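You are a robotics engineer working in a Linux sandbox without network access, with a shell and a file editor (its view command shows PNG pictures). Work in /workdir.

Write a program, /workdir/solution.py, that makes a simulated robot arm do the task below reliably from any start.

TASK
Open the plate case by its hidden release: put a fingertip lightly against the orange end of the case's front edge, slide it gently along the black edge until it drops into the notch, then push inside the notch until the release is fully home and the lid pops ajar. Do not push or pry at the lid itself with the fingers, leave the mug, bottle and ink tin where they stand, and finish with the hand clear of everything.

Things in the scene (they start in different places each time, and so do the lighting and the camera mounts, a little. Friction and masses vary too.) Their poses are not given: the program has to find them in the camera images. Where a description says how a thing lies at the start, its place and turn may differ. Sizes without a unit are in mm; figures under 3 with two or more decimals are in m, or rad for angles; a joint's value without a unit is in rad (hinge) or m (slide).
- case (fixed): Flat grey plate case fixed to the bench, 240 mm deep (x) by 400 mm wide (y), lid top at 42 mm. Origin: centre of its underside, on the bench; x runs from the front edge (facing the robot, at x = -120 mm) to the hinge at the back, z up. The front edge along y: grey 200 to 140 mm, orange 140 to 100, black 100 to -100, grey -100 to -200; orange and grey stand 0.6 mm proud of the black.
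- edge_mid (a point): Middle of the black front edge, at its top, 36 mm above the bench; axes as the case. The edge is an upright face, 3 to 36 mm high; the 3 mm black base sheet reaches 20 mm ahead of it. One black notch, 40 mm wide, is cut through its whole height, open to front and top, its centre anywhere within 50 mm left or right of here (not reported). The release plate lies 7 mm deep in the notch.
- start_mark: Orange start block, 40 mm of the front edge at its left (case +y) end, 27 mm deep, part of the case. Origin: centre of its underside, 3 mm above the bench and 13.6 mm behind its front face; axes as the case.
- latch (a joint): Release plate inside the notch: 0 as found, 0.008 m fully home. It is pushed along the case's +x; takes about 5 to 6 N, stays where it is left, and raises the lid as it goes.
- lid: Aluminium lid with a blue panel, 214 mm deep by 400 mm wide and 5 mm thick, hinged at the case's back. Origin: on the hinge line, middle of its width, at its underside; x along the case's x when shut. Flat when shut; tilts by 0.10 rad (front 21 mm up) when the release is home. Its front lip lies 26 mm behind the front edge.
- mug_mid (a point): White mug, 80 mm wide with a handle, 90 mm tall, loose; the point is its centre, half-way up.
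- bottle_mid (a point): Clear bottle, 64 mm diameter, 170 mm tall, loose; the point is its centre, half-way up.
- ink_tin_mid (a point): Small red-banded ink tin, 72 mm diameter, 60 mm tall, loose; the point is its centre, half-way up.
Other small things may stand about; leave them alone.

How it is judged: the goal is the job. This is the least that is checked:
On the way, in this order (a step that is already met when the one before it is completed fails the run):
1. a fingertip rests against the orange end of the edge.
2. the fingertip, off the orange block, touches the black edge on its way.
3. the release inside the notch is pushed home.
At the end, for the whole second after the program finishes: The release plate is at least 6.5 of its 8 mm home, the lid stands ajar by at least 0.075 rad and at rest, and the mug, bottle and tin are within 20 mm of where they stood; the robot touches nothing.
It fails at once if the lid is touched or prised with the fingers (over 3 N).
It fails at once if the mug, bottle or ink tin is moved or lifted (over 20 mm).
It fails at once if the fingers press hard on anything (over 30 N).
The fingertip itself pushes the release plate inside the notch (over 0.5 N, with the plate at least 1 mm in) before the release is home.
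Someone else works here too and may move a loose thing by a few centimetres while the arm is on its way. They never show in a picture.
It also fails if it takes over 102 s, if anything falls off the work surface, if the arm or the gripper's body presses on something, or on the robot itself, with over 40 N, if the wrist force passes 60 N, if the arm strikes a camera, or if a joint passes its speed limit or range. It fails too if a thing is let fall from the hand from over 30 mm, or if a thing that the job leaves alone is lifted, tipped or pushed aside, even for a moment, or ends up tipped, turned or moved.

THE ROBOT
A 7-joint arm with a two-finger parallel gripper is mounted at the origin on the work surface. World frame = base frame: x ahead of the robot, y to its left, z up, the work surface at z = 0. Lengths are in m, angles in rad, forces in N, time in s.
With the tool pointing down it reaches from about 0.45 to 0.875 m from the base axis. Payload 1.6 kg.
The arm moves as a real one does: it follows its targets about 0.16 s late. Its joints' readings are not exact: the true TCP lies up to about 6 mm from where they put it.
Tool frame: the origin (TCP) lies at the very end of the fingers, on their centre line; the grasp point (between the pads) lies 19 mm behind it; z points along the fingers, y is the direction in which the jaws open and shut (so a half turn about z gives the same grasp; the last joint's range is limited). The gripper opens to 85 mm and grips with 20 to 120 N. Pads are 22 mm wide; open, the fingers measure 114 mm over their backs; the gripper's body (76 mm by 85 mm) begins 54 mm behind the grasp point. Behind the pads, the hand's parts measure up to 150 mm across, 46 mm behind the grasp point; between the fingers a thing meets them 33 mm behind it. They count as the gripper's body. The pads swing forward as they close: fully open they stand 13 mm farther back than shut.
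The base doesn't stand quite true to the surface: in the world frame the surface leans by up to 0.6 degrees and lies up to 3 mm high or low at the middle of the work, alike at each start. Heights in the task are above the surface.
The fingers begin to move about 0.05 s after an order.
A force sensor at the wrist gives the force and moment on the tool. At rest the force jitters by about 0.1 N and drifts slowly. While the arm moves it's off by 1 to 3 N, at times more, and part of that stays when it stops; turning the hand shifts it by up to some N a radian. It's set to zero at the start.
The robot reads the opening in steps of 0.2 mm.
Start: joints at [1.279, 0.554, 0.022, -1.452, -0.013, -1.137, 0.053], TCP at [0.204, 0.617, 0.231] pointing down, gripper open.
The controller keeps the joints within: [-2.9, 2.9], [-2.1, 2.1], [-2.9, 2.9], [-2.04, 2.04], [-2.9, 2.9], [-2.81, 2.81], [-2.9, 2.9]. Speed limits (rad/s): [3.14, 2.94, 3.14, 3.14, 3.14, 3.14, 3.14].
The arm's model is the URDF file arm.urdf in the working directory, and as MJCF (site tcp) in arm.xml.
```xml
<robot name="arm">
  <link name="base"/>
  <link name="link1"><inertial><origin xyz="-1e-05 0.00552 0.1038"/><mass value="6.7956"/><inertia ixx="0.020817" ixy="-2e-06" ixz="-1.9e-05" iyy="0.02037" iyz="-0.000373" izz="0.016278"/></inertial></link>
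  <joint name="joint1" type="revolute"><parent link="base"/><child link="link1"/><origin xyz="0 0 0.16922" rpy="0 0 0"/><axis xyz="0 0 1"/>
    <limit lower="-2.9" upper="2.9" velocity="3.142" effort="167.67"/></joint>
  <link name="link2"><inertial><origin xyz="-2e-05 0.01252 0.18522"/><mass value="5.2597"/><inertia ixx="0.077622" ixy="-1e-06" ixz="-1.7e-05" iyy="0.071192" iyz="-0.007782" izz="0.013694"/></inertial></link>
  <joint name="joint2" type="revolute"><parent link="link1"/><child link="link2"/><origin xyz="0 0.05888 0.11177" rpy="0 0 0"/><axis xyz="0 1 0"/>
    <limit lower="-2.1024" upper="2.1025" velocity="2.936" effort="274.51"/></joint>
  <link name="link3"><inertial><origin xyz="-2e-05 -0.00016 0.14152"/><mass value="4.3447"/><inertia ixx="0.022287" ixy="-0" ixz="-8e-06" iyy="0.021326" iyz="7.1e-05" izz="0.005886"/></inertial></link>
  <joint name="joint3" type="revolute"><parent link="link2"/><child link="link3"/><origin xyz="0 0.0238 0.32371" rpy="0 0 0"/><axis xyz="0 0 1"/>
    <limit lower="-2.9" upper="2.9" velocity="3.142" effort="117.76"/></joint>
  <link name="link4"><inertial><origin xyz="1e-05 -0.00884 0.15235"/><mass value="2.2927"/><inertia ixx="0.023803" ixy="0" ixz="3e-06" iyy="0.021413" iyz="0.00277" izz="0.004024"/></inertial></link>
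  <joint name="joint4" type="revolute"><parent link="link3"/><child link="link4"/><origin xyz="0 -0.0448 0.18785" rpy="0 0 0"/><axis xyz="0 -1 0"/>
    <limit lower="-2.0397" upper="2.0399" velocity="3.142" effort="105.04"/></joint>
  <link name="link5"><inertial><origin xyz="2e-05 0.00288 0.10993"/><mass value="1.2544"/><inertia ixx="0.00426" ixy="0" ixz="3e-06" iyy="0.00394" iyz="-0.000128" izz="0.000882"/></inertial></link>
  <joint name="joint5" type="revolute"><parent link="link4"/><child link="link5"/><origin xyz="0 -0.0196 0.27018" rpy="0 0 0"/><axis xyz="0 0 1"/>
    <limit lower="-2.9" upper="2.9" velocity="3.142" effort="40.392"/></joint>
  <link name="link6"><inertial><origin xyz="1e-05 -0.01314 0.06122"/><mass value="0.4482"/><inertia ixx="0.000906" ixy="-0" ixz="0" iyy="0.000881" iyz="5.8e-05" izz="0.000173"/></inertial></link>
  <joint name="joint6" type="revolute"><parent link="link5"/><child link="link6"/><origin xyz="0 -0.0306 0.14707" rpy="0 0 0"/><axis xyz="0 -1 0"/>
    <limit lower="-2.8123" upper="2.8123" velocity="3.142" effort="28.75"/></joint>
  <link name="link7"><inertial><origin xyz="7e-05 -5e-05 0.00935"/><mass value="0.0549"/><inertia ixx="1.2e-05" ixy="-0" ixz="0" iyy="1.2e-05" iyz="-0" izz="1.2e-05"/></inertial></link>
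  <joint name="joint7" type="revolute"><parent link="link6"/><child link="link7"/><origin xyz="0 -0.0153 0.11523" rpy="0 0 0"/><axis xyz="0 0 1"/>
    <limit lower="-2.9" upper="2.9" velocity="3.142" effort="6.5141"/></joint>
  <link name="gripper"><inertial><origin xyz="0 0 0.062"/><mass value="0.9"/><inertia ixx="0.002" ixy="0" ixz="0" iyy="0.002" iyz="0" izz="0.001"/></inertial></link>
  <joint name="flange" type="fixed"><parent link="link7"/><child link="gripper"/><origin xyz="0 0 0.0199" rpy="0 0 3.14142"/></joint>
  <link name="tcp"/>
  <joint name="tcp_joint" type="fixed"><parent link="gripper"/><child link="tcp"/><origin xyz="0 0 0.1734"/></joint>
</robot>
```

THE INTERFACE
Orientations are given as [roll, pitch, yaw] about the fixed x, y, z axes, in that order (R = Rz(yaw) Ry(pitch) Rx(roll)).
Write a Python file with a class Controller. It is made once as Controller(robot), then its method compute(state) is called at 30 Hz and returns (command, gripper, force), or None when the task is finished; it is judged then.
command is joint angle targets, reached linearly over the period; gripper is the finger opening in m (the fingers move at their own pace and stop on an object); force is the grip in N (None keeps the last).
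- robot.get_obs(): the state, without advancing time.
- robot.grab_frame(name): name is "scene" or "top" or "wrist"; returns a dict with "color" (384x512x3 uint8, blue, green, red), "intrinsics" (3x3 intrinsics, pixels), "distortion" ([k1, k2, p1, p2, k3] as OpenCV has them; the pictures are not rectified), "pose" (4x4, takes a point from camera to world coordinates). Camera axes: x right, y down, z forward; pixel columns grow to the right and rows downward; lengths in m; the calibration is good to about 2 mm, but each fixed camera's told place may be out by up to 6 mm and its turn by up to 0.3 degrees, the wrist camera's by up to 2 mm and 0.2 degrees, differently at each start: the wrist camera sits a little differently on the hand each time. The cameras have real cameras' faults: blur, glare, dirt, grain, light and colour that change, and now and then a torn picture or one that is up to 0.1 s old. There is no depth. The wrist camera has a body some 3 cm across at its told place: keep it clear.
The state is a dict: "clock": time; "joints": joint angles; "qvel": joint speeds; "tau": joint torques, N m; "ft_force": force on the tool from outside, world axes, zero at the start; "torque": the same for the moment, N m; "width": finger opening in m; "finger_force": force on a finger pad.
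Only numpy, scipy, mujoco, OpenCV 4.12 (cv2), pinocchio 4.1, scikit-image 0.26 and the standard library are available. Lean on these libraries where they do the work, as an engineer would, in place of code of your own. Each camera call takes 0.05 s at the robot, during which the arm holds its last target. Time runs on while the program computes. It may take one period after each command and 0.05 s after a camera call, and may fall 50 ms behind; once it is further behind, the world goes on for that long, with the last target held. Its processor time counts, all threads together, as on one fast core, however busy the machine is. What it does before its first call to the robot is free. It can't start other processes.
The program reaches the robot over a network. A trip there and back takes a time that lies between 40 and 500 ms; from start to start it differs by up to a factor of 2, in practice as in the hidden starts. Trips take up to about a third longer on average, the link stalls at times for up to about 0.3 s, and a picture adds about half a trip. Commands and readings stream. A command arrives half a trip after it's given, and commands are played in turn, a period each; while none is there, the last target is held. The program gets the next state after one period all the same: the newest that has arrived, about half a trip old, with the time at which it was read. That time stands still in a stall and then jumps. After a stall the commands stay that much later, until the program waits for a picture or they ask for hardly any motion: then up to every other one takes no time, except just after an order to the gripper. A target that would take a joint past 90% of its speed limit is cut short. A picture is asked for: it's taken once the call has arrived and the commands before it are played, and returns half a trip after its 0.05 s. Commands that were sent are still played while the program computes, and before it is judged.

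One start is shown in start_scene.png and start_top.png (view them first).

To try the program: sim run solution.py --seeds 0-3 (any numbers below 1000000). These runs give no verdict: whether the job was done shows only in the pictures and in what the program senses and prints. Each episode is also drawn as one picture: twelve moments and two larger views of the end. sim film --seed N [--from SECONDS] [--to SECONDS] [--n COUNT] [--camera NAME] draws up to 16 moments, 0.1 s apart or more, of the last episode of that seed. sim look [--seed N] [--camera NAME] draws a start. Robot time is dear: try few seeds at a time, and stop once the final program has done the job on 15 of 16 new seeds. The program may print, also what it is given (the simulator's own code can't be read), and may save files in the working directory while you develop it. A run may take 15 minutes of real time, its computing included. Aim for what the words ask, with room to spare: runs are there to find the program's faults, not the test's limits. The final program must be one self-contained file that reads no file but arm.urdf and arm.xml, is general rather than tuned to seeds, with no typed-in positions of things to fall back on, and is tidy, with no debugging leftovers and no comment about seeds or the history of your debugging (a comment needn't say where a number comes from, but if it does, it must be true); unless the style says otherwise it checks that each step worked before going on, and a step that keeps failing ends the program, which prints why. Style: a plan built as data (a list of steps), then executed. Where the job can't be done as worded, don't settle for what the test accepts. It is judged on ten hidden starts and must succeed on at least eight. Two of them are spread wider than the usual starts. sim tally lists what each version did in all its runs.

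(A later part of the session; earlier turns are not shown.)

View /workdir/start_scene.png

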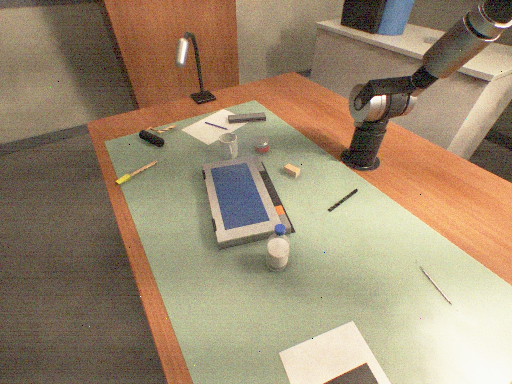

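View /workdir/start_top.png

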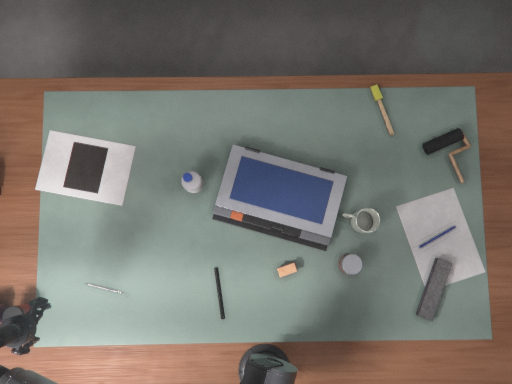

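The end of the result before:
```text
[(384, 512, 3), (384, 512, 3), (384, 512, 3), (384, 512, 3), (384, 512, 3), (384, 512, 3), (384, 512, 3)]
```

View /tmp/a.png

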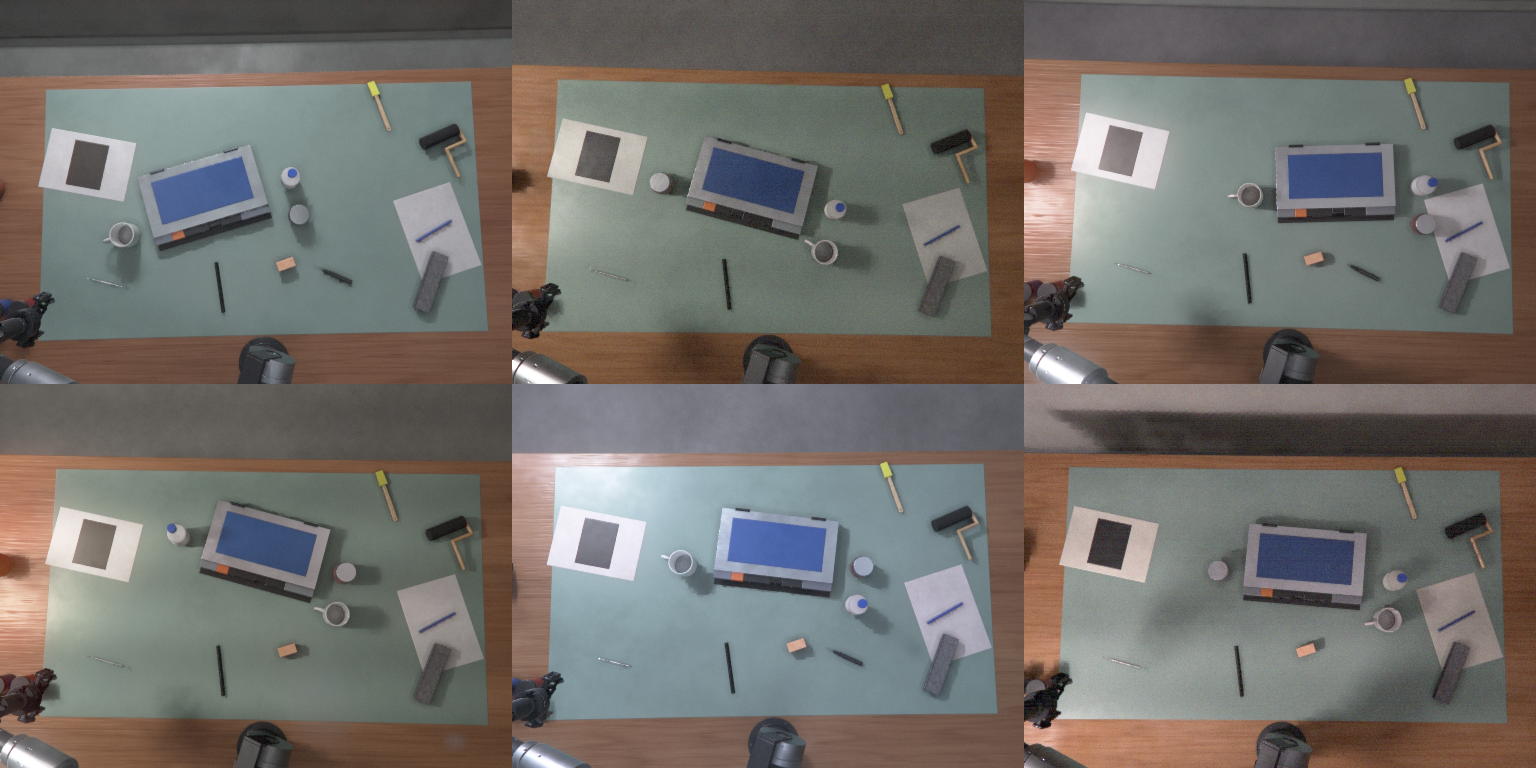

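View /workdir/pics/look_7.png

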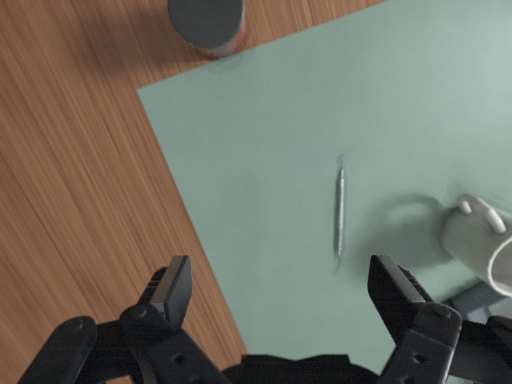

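```bash
cd /workdir; mkdir -p dev data; cat > dev/grab.py <<'E'
import numpy as np, pickle, time, os
class Controller:
    def __init__(s, robot):
        s.r=robot; s.n=0
    def compute(s, st):
        s.n+=1
        if s.n==1:
            print(st); s.q=np.array(st['joints'])
            fr={}
            for c in ('top','scene','wrist'):
                f=s.r.grab_frame(c); fr[c]=f
                print(c,s.r.get_obs()['clock'],{k:np.round(v,4) for k,v in f.items() if k!='color'})
            pickle.dump((st,fr),open(f'/workdir/data/start_{len(os.listdir("/workdir/data"))}.pkl','wb'))
        print(round(st['clock'],3),end=' ')
        if s.n>10: return None
        return s.q,0.085,None
E
time sim run dev/grab.py --seeds 0-1; ls data pics
```

```text
seed 0: ran (4.15 s)
  peaks (forces smoothed over 0.04 s; joint_speed as a share of its limit): {'wrist_N': 0.02, 'joint_speed': 0.0}
  printed:
    {'clock': 0.0, 'joints': array([ 1.27921744,  0.55437642,  0.02247048, -1.45253388, -0.01292057,
           -1.13657401,  0.05280247]), 'qvel': array([-3.32000495e-03, -1.31595981e-03, -2.56391533e-03,  5.17092147e-05,
            1.46511578e-03,  4.73222639e-03,  6.12317160e-04]), 'tau': array([-5.93145301e-01, -4.11167182e+01, -1.80484818e+00,  1.26969898e+01,
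           -5.51113502e-01,  1.30611169e-03,  6.76199682e-03]), 'ft_force': array([0., 0., 0.]), 'torque': array([-0.00186486, -0.00120626, -0.00280505]), 'finger_force': 0.0, 'width': 0.08549799999999999}
    top 0.525 {'intrinsics': array([[483.6 ,   0.  , 265.66],
           [  0.  , 483.6 , 191.1 ],
           [  0.  ,   0.  ,   1.  ]]), 'distortion': array([0.0327, 0.    , 0.    , 0.    , 0.    ]), 'pose': array([[-0.0074, -0.9959,  0.0896,  0.4247],
           [-1.    ,  0.0076,  0.0024, -0.0268],
           [-0.0031, -0.0896, -0.996 ,  1.6492],
           [ 0.    ,  0.    ,  0.    ,  1.    ]])}
    scene 1.2667 {'intrinsics': array([[263.04,   0.  , 255.5 ],
           [  0.  , 263.04, 191.5 ],
           [  0.  ,   0.  ,   1.  ]]), 'distortion': array([-0.0076,  0.0103,  0.    ,  0.    ,  0.    ]), 'pose': array([[-0.8695,  0.338 , -0.3601,  0.8838],
           [ 0.4936,  0.6214, -0.6084,  0.5541],
           [ 0.0182, -0.7068, -0.7072,  0.7249],
           [ 0.    ,  0.    ,  0.    ,  1.    ]])}
    wrist 2.025 {'intrinsics': array([[309.424,   0.   , 258.628],
           [  0.   , 309.04 , 194.58 ],
           [  0.   ,   0.   ,   1.   ]]), 'distortion': array([-0.0549,  0.065 ,  0.0004,  0.0004, -0.0209]), 'pose': array([[ 9.496e-01, -2.973e-01, -9.930e-02,  2.191e-01],
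           [-3.135e-01, -9.011e-01, -2.996e-01,  6.989e-01],
           [-4.000e-04,  3.157e-01, -9.489e-01,  3.718e-01],
           [ 0.000e+00,  0.000e+00,  0.000e+00,  1.000e+00]])}
    0.0 2.058 2.058 2.092 2.125 2.183 2.217 2.258 2.292 2.308 2.342 
seed 1: ran (3.51 s)
  peaks (forces smoothed over 0.04 s; joint_speed as a share of its limit): {'wrist_N': 0.02, 'joint_speed': 0.0}
  printed:
    {'clock': 0.0, 'joints': array([ 1.27921909,  0.55437794,  0.02246817, -1.45253553, -0.0129201 ,
           -1.13656962,  0.0527992 ]), 'qvel': array([-0.00284464, -0.00010869,  0.00363819,  0.00286396,  0.00187317,
            0.00226469,  0.00154365]), 'tau': array([-5.92162990e-01, -4.11094089e+01, -1.80133432e+00,  1.27056907e+01,
           -5.44602440e-01,  4.11340786e-03,  6.64755231e-03]), 'ft_force': array([0., 0., 0.]), 'torque': array([ 0.00276805, -0.00633318,  0.00187374]), 'finger_force': 0.0, 'width': 0.08549799999999999}
    top 0.3917 {'intrinsics': array([[483.6 ,   0.  , 265.66],
           [  0.  , 483.6 , 191.1 ],
           [  0.  ,   0.  ,   1.  ]]), 'distortion': array([0.0327, 0.    , 0.    , 0.    , 0.    ]), 'pose': array([[-0.0205, -0.9952,  0.0953,  0.4066],
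           [-0.9998,  0.021 ,  0.0049, -0.0166],
           [-0.0069, -0.0952, -0.9954,  1.6711],
           [ 0.    ,  0.    ,  0.    ,  1.    ]])}
    scene 0.9083 {'intrinsics': array([[263.04,   0.  , 255.5 ],
           [  0.  , 263.04, 191.5 ],
           [  0.  ,   0.  ,   1.  ]]), 'distortion': array([-0.0076,  0.0103,  0.    ,  0.    ,  0.    ]), 'pose': array([[-0.8556,  0.3541, -0.3776,  0.8867],
           [ 0.5175,  0.6064, -0.6037,  0.5306],
           [ 0.0152, -0.7119, -0.7021,  0.688 ],
           [ 0.    ,  0.    ,  0.    ,  1.    ]])}
    wrist 1.4667 {'intrinsics': array([[309.424,   0.   , 258.628],
           [  0.   , 309.04 , 194.58 ],
           [  0.   ,   0.   ,   1.   ]]), 'distortion': array([-0.0549,  0.065 ,  0.0004,  0.0004, -0.0209]), 'pose': array([[ 9.496e-01, -2.973e-01, -9.930e-02,  2.191e-01],
           [-3.135e-01, -9.011e-01, -2.996e-01,  6.989e-01],
           [-4.000e-04,  3.157e-01, -9.489e-01,  3.718e-01],
           [ 0.000e+00,  0.000e+00,  0.000e+00,  1.000e+00]])}
    0.0 1.55 1.575 1.608 1.633 1.667 1.692 1.725 1.775 1.808 1.842 
seed 0 drawn, picture: /workdir/pics/film_2_0.png
seed 1 drawn, picture: /workdir/pics/film_2_1.png
2 run
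data:
start_0.pkl
start_1.pkl

pics:
film_2_0.png
film_2_1.png
look_1.png
look_2.png
look_3.png
look_4.png
look_5.png
look_6.png
look_7.png

real	0m7.617s
user	0m0.031s
sys	0m0.000s
```

```bash
cd /workdir; cat > dev/k.py <<'E'
import numpy as np, pickle, mujoco, cv2
np.set_printoptions(precision=4,suppress=True)
m=mujoco.MjModel.from_xml_path('arm.xml');d=mujoco.MjData(m)
st,fr=pickle.load(open('data/start_1.pkl','rb'))
d.qpos[:]=st['joints'];mujoco.mj_kinematics(m,d)
T=np.eye(4);T[:3,:3]=d.site_xmat[0].reshape(3,3);T[:3,3]=d.site_xpos[0]
print(T);print(np.linalg.inv(T)@fr['wrist']['pose'])
def back(f,uv,z):
    n=cv2.undistortPoints(np.array(uv,float).reshape(-1,1,2),f['intrinsics'],f['distortion']).reshape(-1,2)
    r=np.c_[n,np.ones(len(n))]@f['pose'][:3,:3].T;o=f['pose'][:3,3]
    return o+r*((z-o[2])/r[:,2])[:,None]
for i in (0,1):
    st,fr=pickle.load(open(f'data/start_{i}.pkl','rb'))
    f=fr['top'];h=cv2.cvtColor(f['color'],cv2.COLOR_BGR2HSV)
    k=((h[...,0]>100)&(h[...,0]<125)&(h[...,1]>90)).astype(np.uint8)
    c=max(cv2.findContours(k,0,1)[0],key=cv2.contourArea)
    p=back(f,c,0.042);print(cv2.minAreaRect((p[:,:2]*1000).astype(np.float32)))
E
python3 dev/k.py
```

View /workdir/pics/film_2_0.png

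```text
[[ 0.3142  0.9493 -0.0006  0.2041]
 [ 0.9493 -0.3142 -0.0017  0.6166]
 [-0.0017 -0.     -1.      0.2304]
 [ 0.      0.      0.      1.    ]]
[[ 0.0008 -0.9494 -0.314   0.0827]
 [ 1.      0.0009 -0.0001 -0.0116]
 [ 0.0004 -0.314   0.9494 -0.1415]
 [ 0.      0.      0.      1.    ]]
((571.4847412109375, 207.05853271484375), (146.84910583496094, 318.2300109863281), 15.354510307312012)
((669.6845703125, 49.446998596191406), (317.7052001953125, 146.72271728515625), 73.11030578613281)
```

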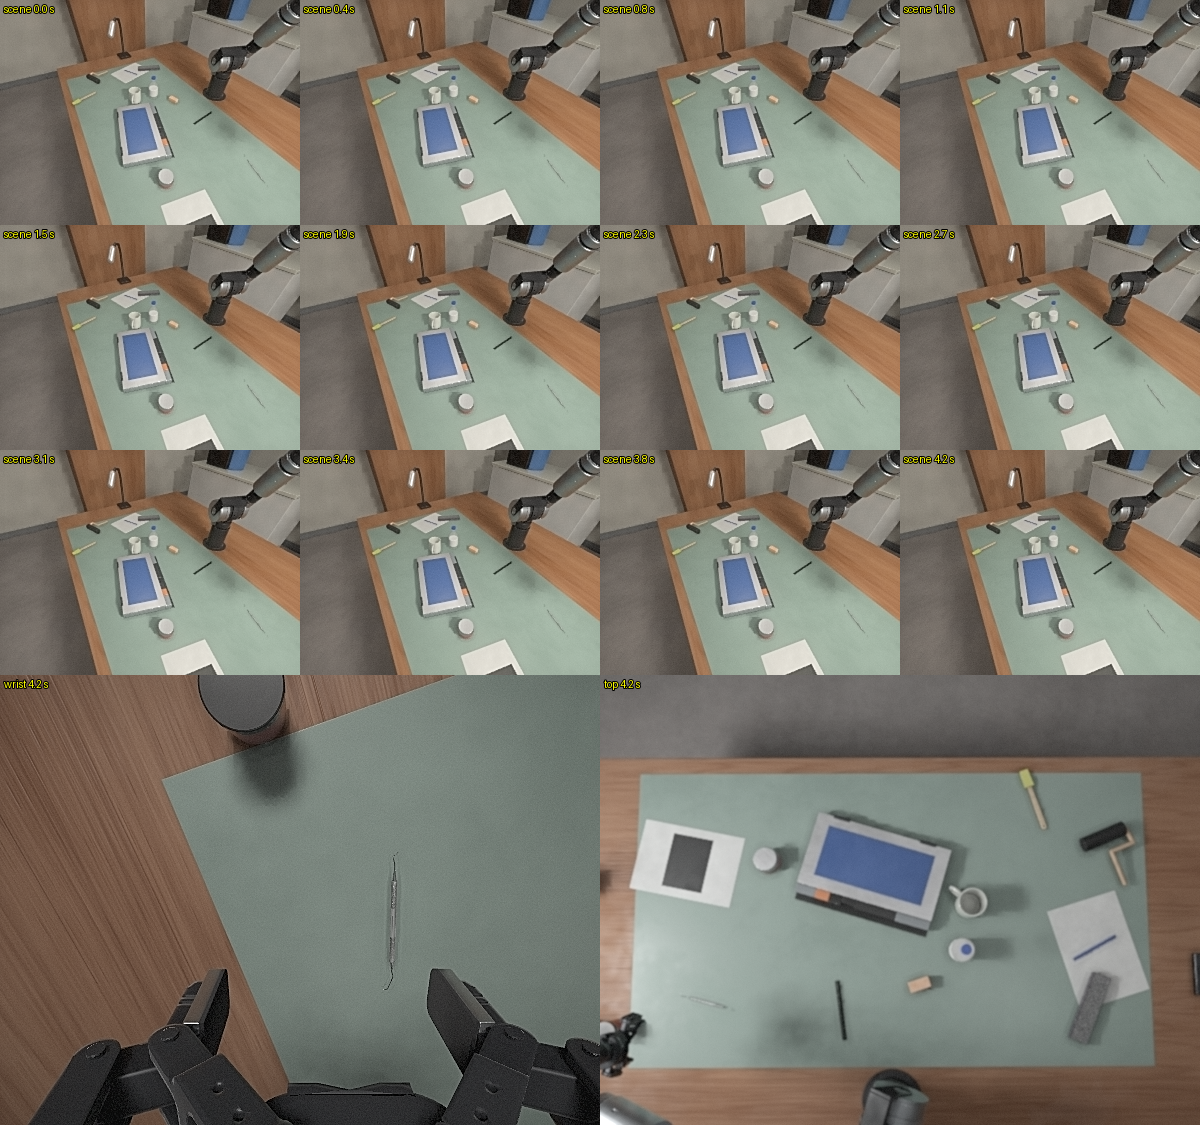

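```bash
cd /workdir; cat > dev/reach.py <<'E'
import numpy as np, mujoco
from scipy.optimize import minimize
np.set_printoptions(precision=3,suppress=True)
m=mujoco.MjModel.from_xml_path('arm.xml');d=mujoco.MjData(m)
def fk(q):
    d.qpos[:]=q;mujoco.mj_kinematics(m,d);return d.site_xpos[0].copy(),d.site_xmat[0].reshape(3,3).copy()
for tilt in (0,10):
  t=np.radians(tilt)
  for q3 in np.arange(-1.6,1.61,0.2):
    def full(x): return np.r_[x[0],x[1],q3,-2.01,x[2],x[3],0]
    from scipy.optimize import least_squares
    def res(x):
        p,R=fk(full(x));return np.r_[p[1],p[2]-0.02,R[0,2]-np.sin(t),R[1,2]]
    r=least_squares(res,[-q3*.7,0.7,q3*.7,-0.5]);p,R=fk(full(r.x))
    print(tilt,round(q3,1),p,full(r.x),round(r.cost,8),'elbow',d.xpos[4],'wrist',d.xpos[6])
E
python3 dev/reach.py; for s in $(seq 7 30); do sim look --seed $s --camera top >/dev/null; done; python3 -c "
import cv2,numpy as np
a=[cv2.imread(f'pics/look_{i}.png')[90:384,70:450] for i in range(8,32)]
cv2.imwrite('/tmp/a.png',np.vstack([np.hstack(a[i:i+4]) for i in range(0,24,4)]))"
```

View /tmp/a.png

```text
0 -1.6 [ 0.404 -0.     0.02 ] [ 0.743  1.653 -1.6   -2.01   1.633 -1.632  0.   ] 0.0 elbow [0.321 0.409 0.283] wrist [0.419 0.005 0.329]
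0 -1.4 [ 0.403 -0.     0.02 ] [ 0.773  1.426 -1.4   -2.01   1.51  -1.356  0.   ] 0.0 elbow [0.305 0.403 0.399] wrist [0.418 0.005 0.329]
0 -1.2 [ 0.406 -0.     0.02 ] [ 0.754  1.206 -1.2   -2.01   1.368 -1.095  0.   ] 0.0 elbow [0.292 0.365 0.503] wrist [0.42  0.006 0.329]
0 -1.0 [ 0.413 -0.     0.02 ] [ 0.693  1.019 -1.    -2.01   1.2   -0.877  0.   ] 0.0 elbow [0.283 0.311 0.581] wrist [0.426 0.008 0.329]
0 -0.8 [ 0.424 -0.     0.02 ] [ 0.598  0.875 -0.8   -2.01   1.002 -0.713  0.   ] 0.0 elbow [0.279 0.252 0.633] wrist [0.435 0.01  0.329]
0 -0.6 [ 0.439 -0.     0.02 ] [ 0.482  0.772 -0.6   -2.01   0.772 -0.599  0.   ] 0.0 elbow [0.279 0.197 0.665] wrist [0.448 0.012 0.329]
0 -0.4 [0.458 0.    0.02 ] [ 0.349  0.7   -0.4   -2.01   0.519 -0.531  0.   ] 0.0 elbow [0.283 0.147 0.683] wrist [0.464 0.014 0.329]
0 -0.2 [ 0.48 -0.    0.02] [ 0.206  0.655 -0.2   -2.01   0.255 -0.5    0.   ] 0.0 elbow [0.29  0.1   0.692] wrist [0.483 0.015 0.329]
0 -0.0 [ 0.503 -0.     0.02 ] [ 0.055  0.63  -0.    -2.01  -0.    -0.502  0.   ] 0.0 elbow [0.299 0.054 0.694] wrist [0.502 0.015 0.329]
0 0.2 [ 0.525 -0.     0.02 ] [-0.099  0.624  0.2   -2.01  -0.232 -0.529  0.   ] 0.0 elbow [0.308 0.008 0.691] wrist [0.521 0.015 0.329]
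0 0.4 [0.545 0.    0.02 ] [-0.251  0.636  0.4   -2.01  -0.436 -0.579  0.   ] 0.0 elbow [ 0.318 -0.039  0.682] wrist [0.538 0.014 0.329]
0 0.6 [0.563 0.    0.02 ] [-0.398  0.666  0.6   -2.01  -0.615 -0.65   0.   ] 0.0 elbow [ 0.328 -0.088  0.667] wrist [0.554 0.013 0.329]
0 0.8 [0.578 0.    0.02 ] [-0.537  0.719  0.8   -2.01  -0.772 -0.745  0.   ] 0.0 elbow [ 0.337 -0.14   0.645] wrist [0.568 0.011 0.329]
0 1.0 [0.591 0.    0.02 ] [-0.663  0.8    1.    -2.01  -0.914 -0.867  0.   ] 0.0 elbow [ 0.346 -0.196  0.61 ] wrist [0.579 0.01  0.329]
0 1.2 [0.6  0.   0.02] [-0.772  0.915  1.2   -2.01  -1.044 -1.025  0.   ] 0.0 elbow [ 0.355 -0.253  0.56 ] wrist [0.588 0.009 0.329]
0 1.4 [0.607 0.    0.02 ] [-0.856  1.073  1.4   -2.01  -1.168 -1.226  0.   ] 0.0 elbow [ 0.365 -0.306  0.487] wrist [0.594 0.008 0.329]
0 1.6 [ 0.611 -0.     0.02 ] [-0.906  1.272  1.6   -2.01  -1.287 -1.471  0.   ] 0.0 elbow [ 0.376 -0.343  0.389] wrist [0.598 0.007 0.329]
10 -1.6 [ 0.458 -0.     0.02 ] [ 0.744  1.645 -1.6   -2.01   1.792 -1.575  0.   ] 0.0 elbow [0.321 0.41  0.288] wrist [0.419 0.005 0.326]
10 -1.4 [ 0.457 -0.     0.02 ] [ 0.769  1.417 -1.4   -2.01   1.672 -1.295  0.   ] 0.0 elbow [0.306 0.401 0.403] wrist [0.418 0.005 0.326]
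10 -1.2 [ 0.459 -0.     0.02 ] [ 0.746  1.197 -1.2   -2.01   1.544 -1.027  0.   ] 0.0 elbow [0.294 0.362 0.506] wrist [0.419 0.005 0.326]
10 -1.0 [ 0.464 -0.     0.02 ] [ 0.68   1.012 -1.    -2.01   1.399 -0.796  0.   ] 0.0 elbow [0.285 0.306 0.584] wrist [0.424 0.006 0.326]
10 -0.8 [ 0.473 -0.     0.02 ] [ 0.583  0.87  -0.8   -2.01   1.225 -0.612  0.   ] 0.0 elbow [0.281 0.247 0.635] wrist [0.432 0.008 0.326]
10 -0.6 [ 0.486 -0.     0.02 ] [ 0.467  0.768 -0.6   -2.01   1.003 -0.474  0.   ] 0.0 elbow [0.281 0.193 0.666] wrist [0.444 0.01  0.326]
10 -0.4 [ 0.505 -0.     0.02 ] [ 0.34   0.701 -0.4   -2.01   0.716 -0.378  0.   ] 0.0 elbow [0.284 0.145 0.683] wrist [0.46  0.013 0.325]
10 -0.2 [0.53 0.   0.02] [ 0.204  0.66  -0.2   -2.01   0.358 -0.326  0.   ] 0.0 elbow [0.292 0.1   0.691] wrist [0.48  0.015 0.325]
10 -0.0 [0.558 0.    0.02 ] [ 0.055  0.641 -0.    -2.01  -0.03  -0.317  0.   ] 0.0 elbow [0.303 0.055 0.691] wrist [0.503 0.015 0.324]
10 0.2 [0.585 0.    0.02 ] [-0.102  0.639  0.2   -2.01  -0.38  -0.35   0.   ] 0.0 elbow [0.315 0.007 0.686] wrist [0.525 0.014 0.323]
10 0.4 [0.606 0.    0.02 ] [-0.259  0.654  0.4   -2.01  -0.651 -0.415  0.   ] 0.0 elbow [ 0.325 -0.043  0.676] wrist [0.544 0.012 0.322]
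10 0.6 [0.624 0.    0.02 ] [-0.408  0.688  0.6   -2.01  -0.855 -0.506  0.   ] 0.0 elbow [ 0.334 -0.095  0.66 ] wrist [0.559 0.011 0.322]
10 0.8 [0.638 0.    0.02 ] [-0.547  0.744  0.8   -2.01  -1.013 -0.621  0.   ] 0.0 elbow [ 0.343 -0.148  0.636] wrist [0.572 0.009 0.322]
10 1.0 [0.649 0.    0.02 ] [-0.672  0.827  1.    -2.01  -1.143 -0.763  0.   ] 0.0 elbow [ 0.351 -0.204  0.6  ] wrist [0.582 0.008 0.322]
10 1.2 [0.657 0.    0.02 ] [-0.778  0.946  1.2   -2.01  -1.258 -0.939  0.   ] 0.0 elbow [ 0.36  -0.261  0.546] wrist [0.59  0.007 0.322]
10 1.4 [ 0.663 -0.     0.02 ] [-0.859  1.106  1.4   -2.01  -1.366 -1.154  0.   ] 0.0 elbow [ 0.368 -0.312  0.471] wrist [0.596 0.007 0.321]
10 1.6 [0.665 0.    0.02 ] [-0.906  1.307  1.6   -2.01  -1.476 -1.407  0.   ] 0.0 elbow [ 0.378 -0.346  0.371] wrist [0.598 0.007 0.321]
```

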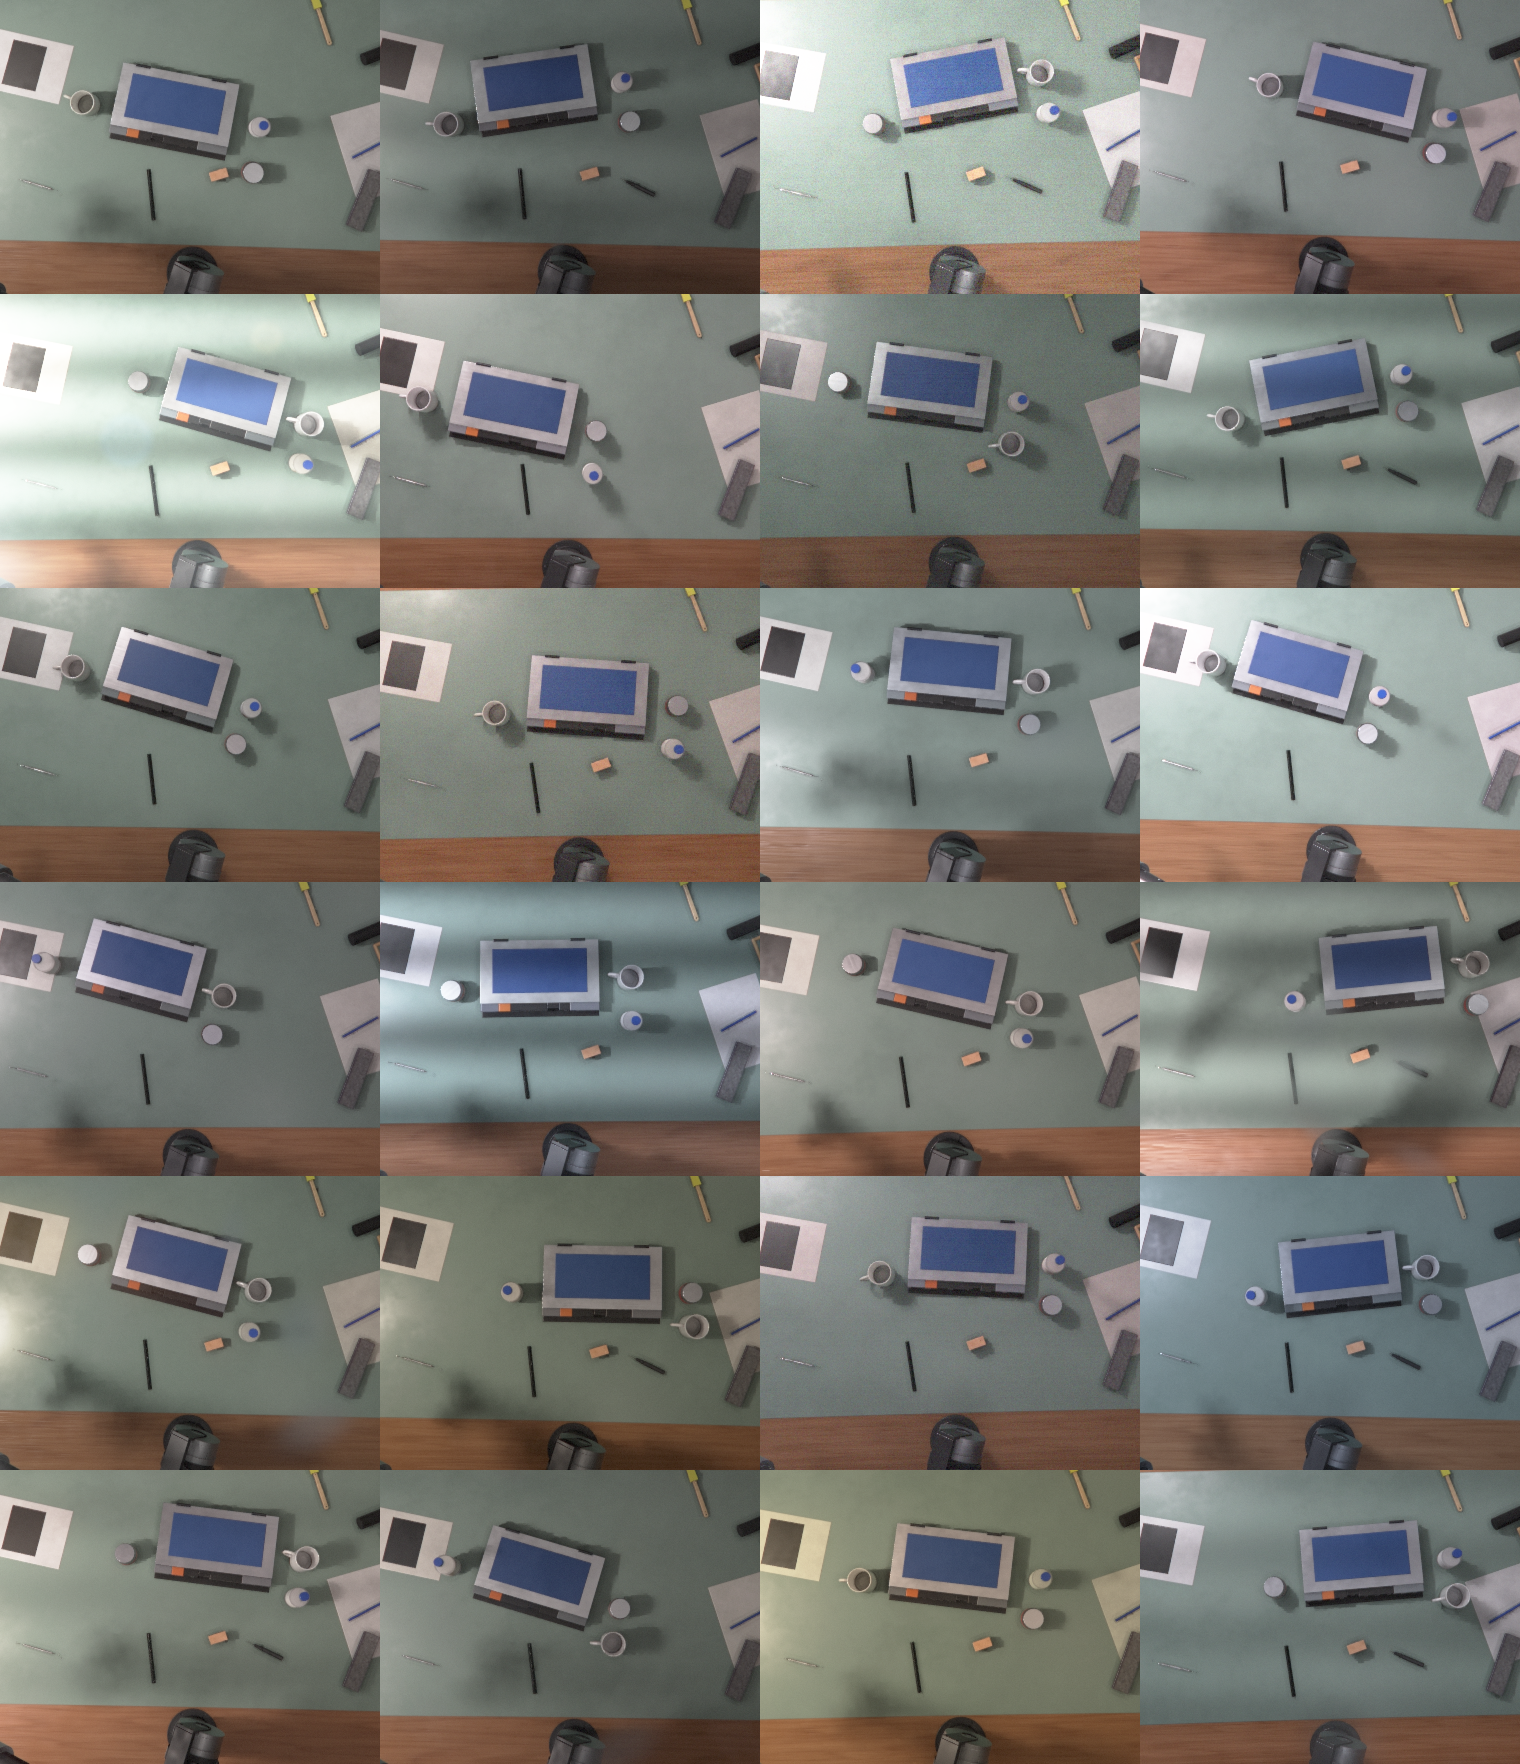

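```bash
cd /workdir; rm data/*; cat > dev/look.py <<'E'
import numpy as np, pickle, time, os, cv2, mujoco
from scipy.spatial.transform import Rotation as Rot
m=mujoco.MjModel.from_xml_path('arm.xml');d=mujoco.MjData(m)
def fk(q):
    d.qpos[:]=q;mujoco.mj_kinematics(m,d);return d.site_xpos[0].copy(),d.site_xmat[0].reshape(3,3).copy()
FREE=[0,1,3,4,5,6]
def ik(p,R,sw,q):
    q=q.copy();q[2]=sw;J=np.zeros((6,7))
    for _ in range(30):
        p0,R0=fk(q);e=np.r_[p-p0,Rot.from_matrix(R@R0.T).as_rotvec()]
        if np.abs(e).max()<1e-6:break
        mujoco.mj_comPos(m,d);mujoco.mj_jacSite(m,d,J[:3],J[3:],0)
        dq=np.linalg.solve(J[:,FREE],e);q[FREE]+=dq*min(1,0.3/np.abs(dq).max())
    return q
def back(f,uv,z):
    n=cv2.undistortPoints(np.array(uv,float).reshape(-1,1,2),f['intrinsics'],f['distortion']).reshape(-1,2)
    r=np.c_[n,np.ones(len(n))]@f['pose'][:3,:3].T;o=f['pose'][:3,3]
    return o+r*((z-o[2])/r[:,2])[:,None]
class Controller:
    def __init__(s, robot):
        s.r=robot; s.g=s.run(); s.log=[]; s.fr=[]
    def compute(s, st):
        s.st=st
        try: next(s.g)
        except StopIteration:
            pickle.dump((s.log,s.fr),open(f'/workdir/data/look_{int(s.c[0]*1000)}_{int(s.c[1]*1000)}.pkl','wb'));return None
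        s.log.append((st,s.q.copy()))
        return s.q,0.0,40
    def move(s,p,R,sw,T):
        p0,R0=fk(s.q);s0=s.q[2];w=Rot.from_matrix(R@R0.T).as_rotvec();n=int(T*30)
        for i in range(1,n+1):
            u=i/n;u=u**3*(10-15*u+6*u*u)
            s.q=ik(p0+u*(p-p0),Rot.from_rotvec(u*w).as_matrix()@R0,s0+u*(sw-s0),s.q);yield
        for i in range(20):yield
    def run(s):
        s.q=np.array(s.st['joints'])
        f=s.r.grab_frame('top');s.fr.append(f);h=cv2.cvtColor(f['color'],cv2.COLOR_BGR2HSV)
        k=((h[...,0]>104)&(h[...,0]<125)&(h[...,1]>90)).astype(np.uint8)
        c=max(cv2.findContours(k,0,1)[0],key=cv2.contourArea)
        (x,y),(a,b),an=cv2.minAreaRect((back(f,c,0.042)[:,:2]*1000).astype(np.float32))
        an=np.radians((an+45)%90-45);print(x,y,a,b,an)
        Rc=Rot.from_euler('z',an).as_matrix();s.c=c=np.array([x/1e3,y/1e3,0])-Rc@[0.013,0,0]
        R=Rc@Rot.from_euler('y',-np.radians(8)).as_matrix()@np.diag([1,-1,-1.])
        for p,T in (([-0.07,0,0.26],4),([-0.13,0.1,0.2],2),([-0.15,0.115,0.08],2),([-0.15,0.0,0.08],2)):
            yield from s.move(c+Rc@p,R,-0.9,T);print(s.q.round(2))
            s.fr.append(s.r.grab_frame('wrist'))
            yield
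E
sim run dev/look.py --seeds 11,14 || sim run dev/look.py --seeds 11-12; ls data
```

```text
seed 11: ran (16.72 s)
  peaks (forces smoothed over 0.04 s; joint_speed as a share of its limit): {'wrist_N': 0.48, 'joint_speed': 0.15}
  printed:
    576.3707275390625 -104.86044311523438 312.6358337402344 143.25765991210938 -0.2843322606242554
    [ 0.56  0.5  -0.9  -1.75  0.46 -0.97 -0.21]
    [ 0.83  0.54 -0.9  -1.9   0.52 -0.82 -0.02]
    [ 0.83  0.79 -0.9  -2.    0.95 -0.67 -0.37]
    [ 0.57  0.74 -0.9  -2.08  1.01 -0.65 -0.71]
seed 14: ran (16.47 s)
  peaks (forces smoothed over 0.04 s; joint_speed as a share of its limit): {'wrist_N': 0.25, 'joint_speed': 0.14}
  printed:
    597.6171875 59.26506805419922 147.85150146484375 317.6214294433594 0.2191900753593994
    [ 0.76  0.53 -0.9  -1.71  0.53 -1.   -0.53]
    [ 1.04  0.5  -0.9  -1.93  0.54 -0.81 -0.36]
    [ 1.01  0.76 -0.9  -2.05  1.01 -0.67 -0.76]
    [ 0.72  0.76 -0.9  -2.04  1.04 -0.71 -1.07]
seed 11 drawn, picture: /workdir/pics/film_4_11.png
seed 14 drawn, picture: /workdir/pics/film_4_14.png
2 run
look_563_-101.pkl
look_584_56.pkl
```

```bash
cd /workdir; python3 -c "
import cv2,numpy as np,pickle,glob
r=[]
for f in sorted(glob.glob('data/look*')):
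    log,fr=pickle.load(open(f,'rb'));a=[x['color'] for x in fr[1:]]
    r+=[np.hstack(a[:2]),np.hstack(a[2:])]
    for st,q in log[::15]:print(round(st['clock'],2),st['ft_force'].round(2),((st['joints']-q)*1000).round(1),st['width'])
cv2.imwrite('/tmp/a.png',cv2.resize(np.vstack(r),None,fx=1.3,fy=1.3))"
```

View /tmp/a.png

```text
0.0 [0. 0. 0.] [ 0.  0.  0.  0. -0. -0. -0.] 0.08549799999999999
0.82 [-0.01 -0.13  0.02] [  1.9  17.9  17.7  30.7  -8.  -15.   -9.2] 0.06501
1.32 [-0.36 -0.13 -0.28] [ 11.   77.2  83.5 129.3 -30.9 -61.  -38.9] 0.0
1.82 [-0.48 -0.14  0.69] [ 36.4 116.8 156.9 186.5 -31.7 -81.4 -53.9] 0.0
2.33 [ 0.54 -0.49 -0.46] [112.4  91.4 204.3 135.  -17.1 -60.1 -11.6] 0.0
2.83 [ 0.26 -0.62  0.83] [206.7 -24.4 201.   -4.5 -78.7 -21.7 109.6] 0.0
3.32 [ 0.1  -0.17  0.09] [ 215.1 -130.5  156.5 -105.2 -171.5   27.7  172.5] 0.0
3.83 [ 0.43  0.16 -0.42] [ 111.   -94.8   73.5  -79.9 -114.3   41.6   87.2] 0.0
4.33 [-0.1  -0.45 -0.38] [ 18.8 -17.   12.4 -14.9 -20.5   9.   13.5] 0.0
4.83 [-0.07  0.33 -0.02] [ 0.5 -0.6  0.3 -0.3 -0.1  0.1  0.1] 0.0
5.81 [-0.31  0.19  0.04] [-9.9  0.2  0.   6.7 -0.2 -6.1 -7.2] 0.0
6.31 [-0.37 -0.25  0.09] [-85.9  -2.7  -0.   53.8  -6.7 -51.1 -60.4] 0.0
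6.82 [-0.14  1.05 -0.25] [-114.1  -19.3   -0.    59.8  -24.4  -63.2  -78.4] 0.0
7.32 [-0.68 -0.28 -0.02] [-50.6 -14.3   0.   21.9 -17.6 -25.7 -32.7] 0.0
7.78 [-0.21 -0.06  0.33] [-2.9 -0.9  0.   1.2 -1.2 -1.5 -1.9] 0.0
8.8 [-0.15 -0.03  0.1 ] [ 0.  -0.6  0.   0.4 -0.9 -0.6  0.7] 0.0
9.31 [-0.14  0.16  0.29] [  0.6 -40.1   0.   23.7 -63.  -35.8  48.9] 0.0
9.78 [-0.32  0.15  0.36] [   3.7 -110.8    0.    48.3 -187.2  -72.   147.3] 0.0
10.29 [ 0.16 -0.21  0.15] [ 5.400e+00 -9.090e+01  1.000e-01  2.660e+01 -1.647e+02 -3.440e+01
  1.310e+02] 0.0
10.81 [-0.39  0.08 -0.2 ] [  1.8 -12.1   0.1   3.1 -24.5  -3.3  19.6] 0.0
11.31 [-0.1  -0.02  0.18] [-0.  -0.6 -0.2  0.1 -0.1  0.   0. ] 0.0
12.27 [-0.22  0.11  0.21] [15.9  4.5 -0.2  7.9 -4.3 -3.3 23.7] 0.0
12.75 [-0.15  0.4  -0.06] [ 86.5  21.4  -0.2  34.3 -21.6 -12.8 122. ] 0.0
13.27 [-0.58  0.1   0.39] [110.3  16.9  -0.2  31.3 -23.6  -6.2 144.2] 0.0
13.78 [-0.3   0.57  0.22] [52.6  5.7 -0.2 36.6 -9.9 -0.1 65.6] 0.0
14.28 [-0.14  0.29  0.17] [ 1.7  0.2 -0.2 36.6 -0.3  0.2  2.1] 0.0
0.0 [0. 0. 0.] [ 0.  0.  0.  0. -0. -0.  0.] 0.08549799999999999
0.81 [ 0.02 -0.12  0.1 ] [  1.7  13.9  17.7  23.8  -8.7 -12.5   0.6] 0.06501
1.32 [-0.04  0.24 -0.51] [  9.8  58.1  81.8  98.4 -35.7 -50.5   6.9] 0.0
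1.82 [ 0.72 -0.19  0.05] [ 28.3  83.2 152.3 140.1 -51.3 -69.6  30.3] 0.0
2.28 [-0.86  0.5   0.5 ] [ 80.5  60.2 207.2 107.4 -62.7 -56.8  87.5] 0.0
2.81 [-0.28 -0.09  0.74] [ 138.   -26.6  193.5    0.7 -105.7  -12.   159.9] 0.0
3.33 [ 0.2  -0.02  1.42] [ 138.9  -90.   137.8  -66.4 -140.4   34.2  164.2] 0.0
3.81 [ 0.89  0.21 -0.44] [ 81.  -68.3  69.4 -53.7 -91.7  37.2  88.2] 0.0
4.32 [ 0.41 -0.01 -0.27] [ 12.8 -11.   10.7  -8.9 -14.9   6.9  13.1] 0.0
4.82 [-0.01  0.42 -0.19] [ 0.4 -0.4  0.2 -0.1 -0.1  0.   0. ] 0.0
5.76 [0.07 0.33 0.12] [-9.7  2.3  0.   9.2  0.8 -7.5 -6. ] 0.0
6.25 [ 0.46  0.24 -0.18] [-83.8  17.3  -0.   73.3   4.6 -61.4 -51.9] 0.0
6.76 [ 0.34  0.47 -0.2 ] [-112.9    8.8   -0.    87.5   -7.1  -78.3  -72.3] 0.0
7.24 [-0.04  0.31 -0.2 ] [-54.7  -1.1  -0.   37.6 -10.1 -35.6 -34.1] 0.0
7.72 [ 0.15  0.34 -0.55] [-2.5 -1.2 -0.   1.7 -0.6 -1.6 -1.5] 0.0
8.69 [0.04 0.2  0.15] [ 0.  -0.6 -0.   0.4 -0.9 -0.6  0.8] 0.0
9.2 [0.16 0.2  0.11] [  3.3 -39.5  -0.   26.1 -66.  -35.8  56.3] 0.0
9.71 [0.1  0.35 0.2 ] [  11.4 -102.1   -0.    49.5 -184.4  -63.2  158.4] 0.0
10.21 [-0.34  0.24 -0.33] [   9.2  -83.1    0.    28.4 -160.2  -26.5  138.3] 0.0
10.71 [ 0.07  0.05 -0.24] [  1.5 -10.2   0.1  10.5 -22.4  -2.1  19.5] 0.0
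11.19 [0.04 0.27 0.16] [ 0.  -0.6  0.1 10.4 -0.1  0.   0. ] 0.0
12.18 [-0.06  0.3  -0.02] [20.5  1.2  0.1 12.1 -3.2  1.1 23.8] 0.0
12.68 [0.3  0.34 0.12] [ 9.99e+01  3.90e+00  1.00e-01  1.47e+01 -1.30e+01  1.05e+01  1.10e+02] 0.0
13.17 [0.33 0.97 0.05] [118.   -3.9  -0.2   4.7 -10.9  18.5 120.1] 0.0
13.66 [ 0.    0.25 -0.14] [39.9 -3.5 -0.2 -1.7 -2.7  7.9 38.7] 0.0
14.17 [ 0.09  0.25 -0.12] [ 0.8 -0.1 -0.2 -1.2 -0.   0.1  0.5] 0.0
```

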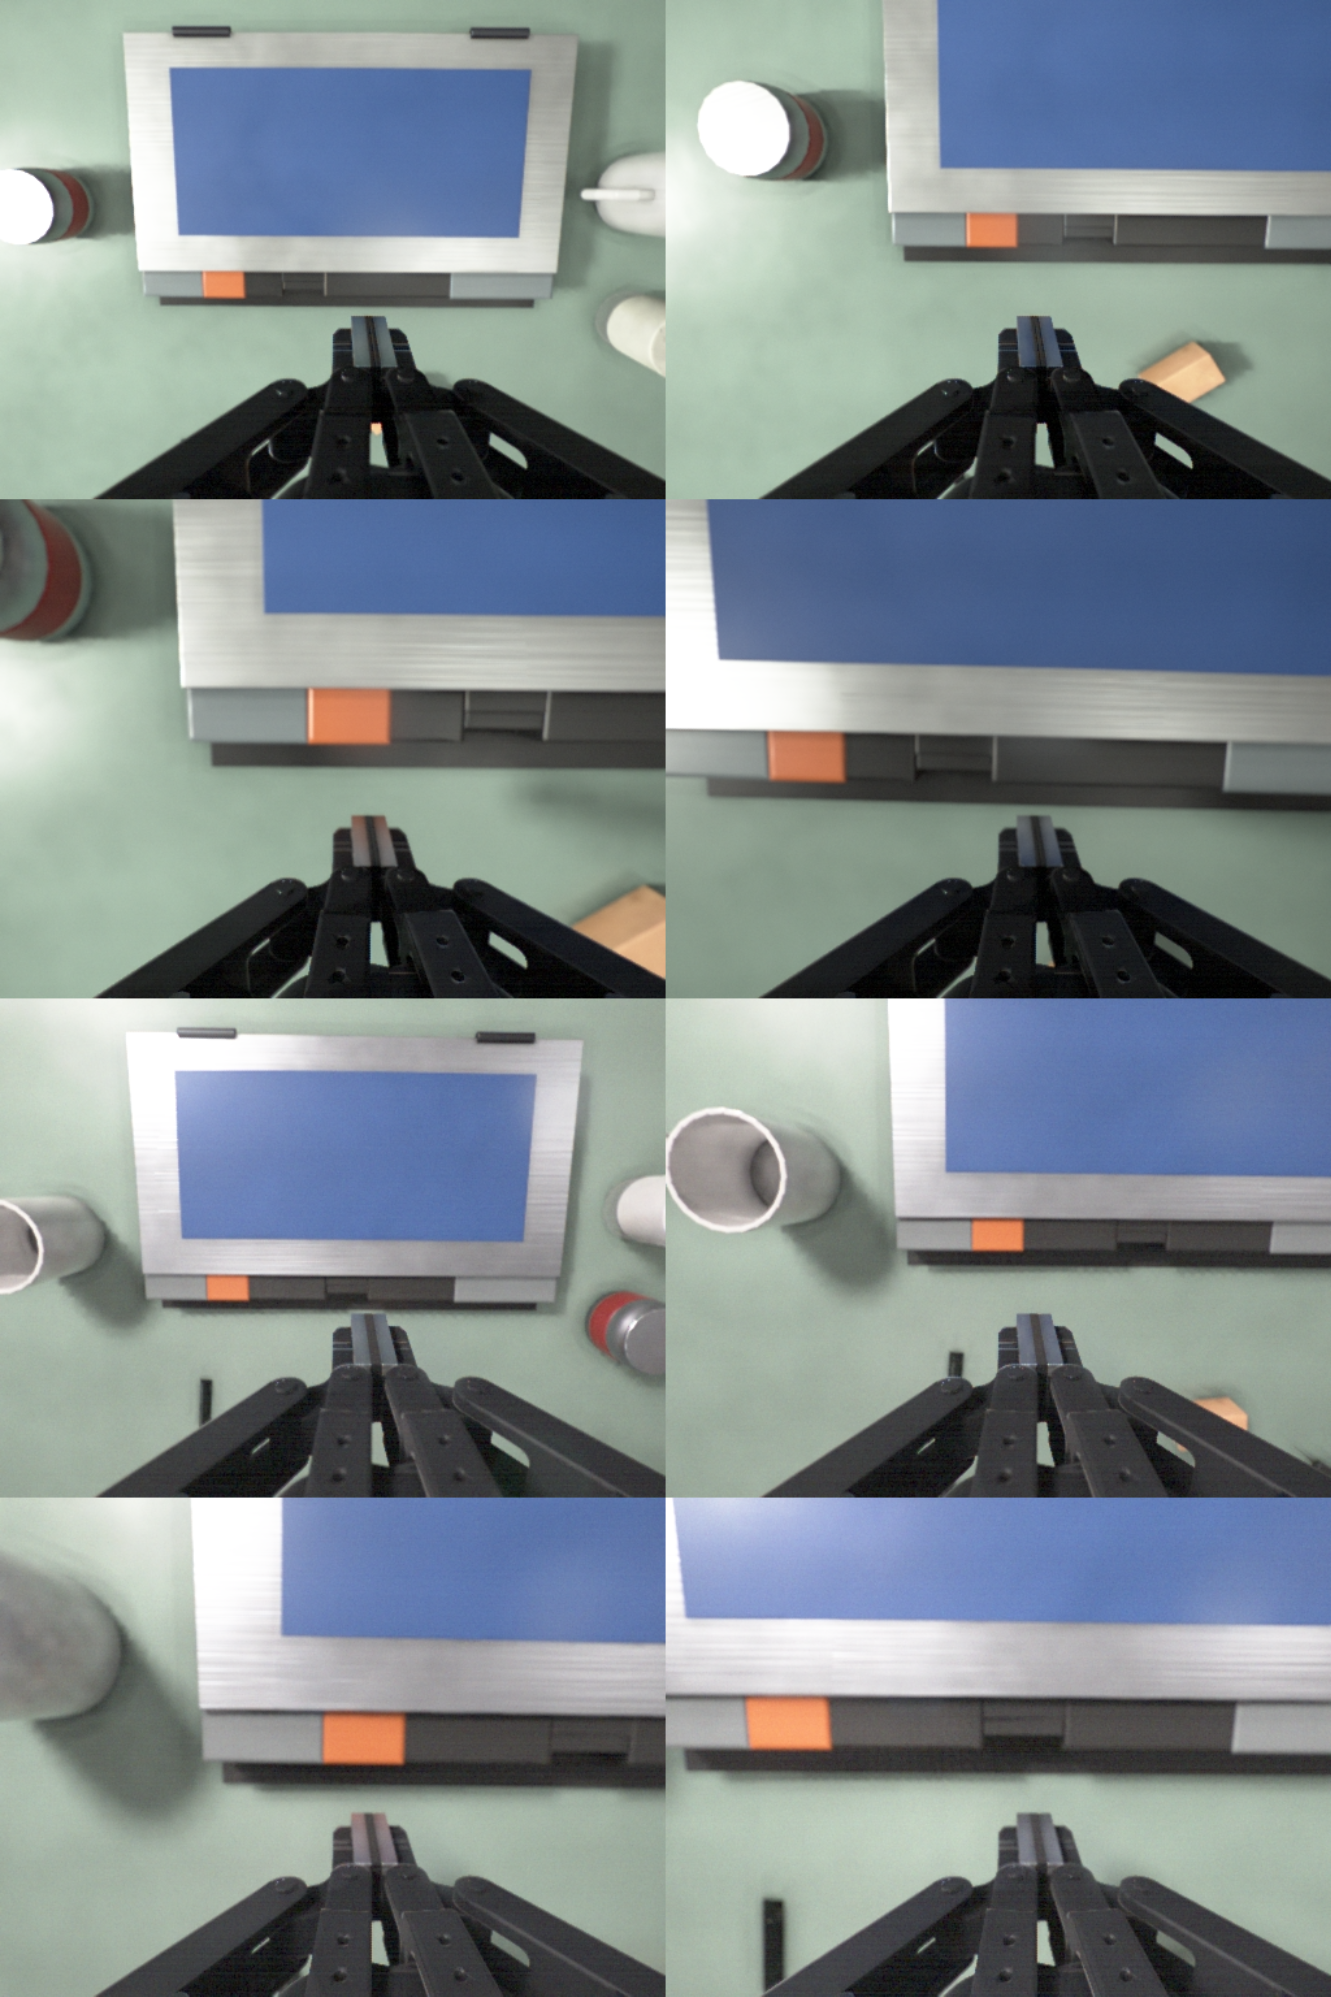

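```bash
cd /workdir; cat > dev/meas.py <<'E'
import numpy as np,pickle,glob,cv2
from scipy.spatial.transform import Rotation as Rot
from scipy.optimize import least_squares
from scipy.ndimage import map_coordinates,gaussian_filter1d
np.set_printoptions(precision=2,suppress=True)
def back(f,uv,z):
    n=cv2.undistortPoints(np.array(uv,float).reshape(-1,1,2),f['intrinsics'],f['distortion']).reshape(-1,2)
    r=np.c_[n,np.ones(len(n))]@f['pose'][:3,:3].T;o=f['pose'][:3,3]
    return o+r*((z-o[2])/r[:,2])[:,None]
def proj(f,P):
    c=(P-f['pose'][:3,3])@f['pose'][:3,:3]
    return cv2.projectPoints(c,np.zeros(3),np.zeros(3),f['intrinsics'],f['distortion'])[0].reshape(-1,2)
def lines(x):
    a,b,w,ox=x[6:10];z=.042
    return [((a,-w,z),(a,w,z)),((b,-w,z),(b,w,z)),((a,w,z),(b,w,z)),((a,-w,z),(b,-w,z)),
     ((-.094,-.2,z),(-.094,.2,z)),((.12,-.1,z),(.12,.1,z)),((-.094,.2,z),(.12,.2,z)),((-.094,-.2,z),(.12,-.2,z)),
     ((ox,.1,.036),(ox,.14,.036)),((-.12,.1,.036),(-.098,.1,.036)),((-.12,.14,.036),(-.098,.14,.036))]
def pts(x,e=0):
    u=np.linspace(.12,.88,20)[:,None]+e
    P=np.vstack([np.array(a)*(1-u)+np.array(b)*u for a,b in lines(x)])
    return P@Rot.from_euler('xyz',x[3:6]).as_matrix().T+x[:3]
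for fn in sorted(glob.glob('data/look*')):
    log,fr=pickle.load(open(fn,'rb'));f=fr[1]
    h=cv2.cvtColor(f['color'],cv2.COLOR_BGR2HSV)
    k=((h[...,0]>104)&(h[...,0]<125)&(h[...,1]>70)).astype(np.uint8)
    c=max(cv2.findContours(k,0,1)[0],key=cv2.contourArea)
    (x,y),(a,b),an=cv2.minAreaRect((back(f,c,0.042)[:,:2]*1000).astype(np.float32));an=np.radians((an+45)%90-45)
    x=np.array([x/1e3-.013*np.cos(an),y/1e3-.013*np.sin(an),0,0,0,an,-.062,.088,.16,-.1206])
    img=f['color'][...,2].astype(float)
    for rng in (5,3,2):
        p=proj(f,pts(x));t=proj(f,pts(x,.01))-p;t/=np.linalg.norm(t,axis=1)[:,None];n=t[:,::-1]*[1,-1]
        s=np.arange(-rng-2,rng+2.01,.1);S=p[:,None]+s[None,:,None]*n[:,None]
        g=np.abs(gaussian_filter1d(map_coordinates(img,[S[...,1],S[...,0]],order=1),7,axis=1,order=1))[:,20:-20]
        e=p+s[20:-20][g.argmax(1)][:,None]*n
        r=least_squares(lambda x:((proj(f,pts(x))-e)*n).sum(1),x,loss='soft_l1',f_scale=.3,x_scale=.001);x=r.x
    print(fn,x[:3]*1e3,np.degrees(x[3:6]),x[6:]*1e3,np.median(r.fun.reshape(-1,20),axis=1))
E
python3 dev/meas.py
```

```text
data/look_563_-101.pkl [ 563.45 -100.49   -3.71] [  0.09   1.85 -16.65] [ -59.87   90.37  160.32 -121.2 ] [-0.01  0.01  0.3   0.24  0.24 -0.15 -0.15 -0.09 -0.04 -0.11 -0.1 ]
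data/look_584_56.pkl [580.69  51.61  -3.23] [ 0.36  1.38 11.91] [ -59.91   90.73  160.72 -120.93] [ 0.02  0.01  0.19  0.19  0.16 -0.14 -0.28 -0.09  0.   -0.12 -0.  ]
```

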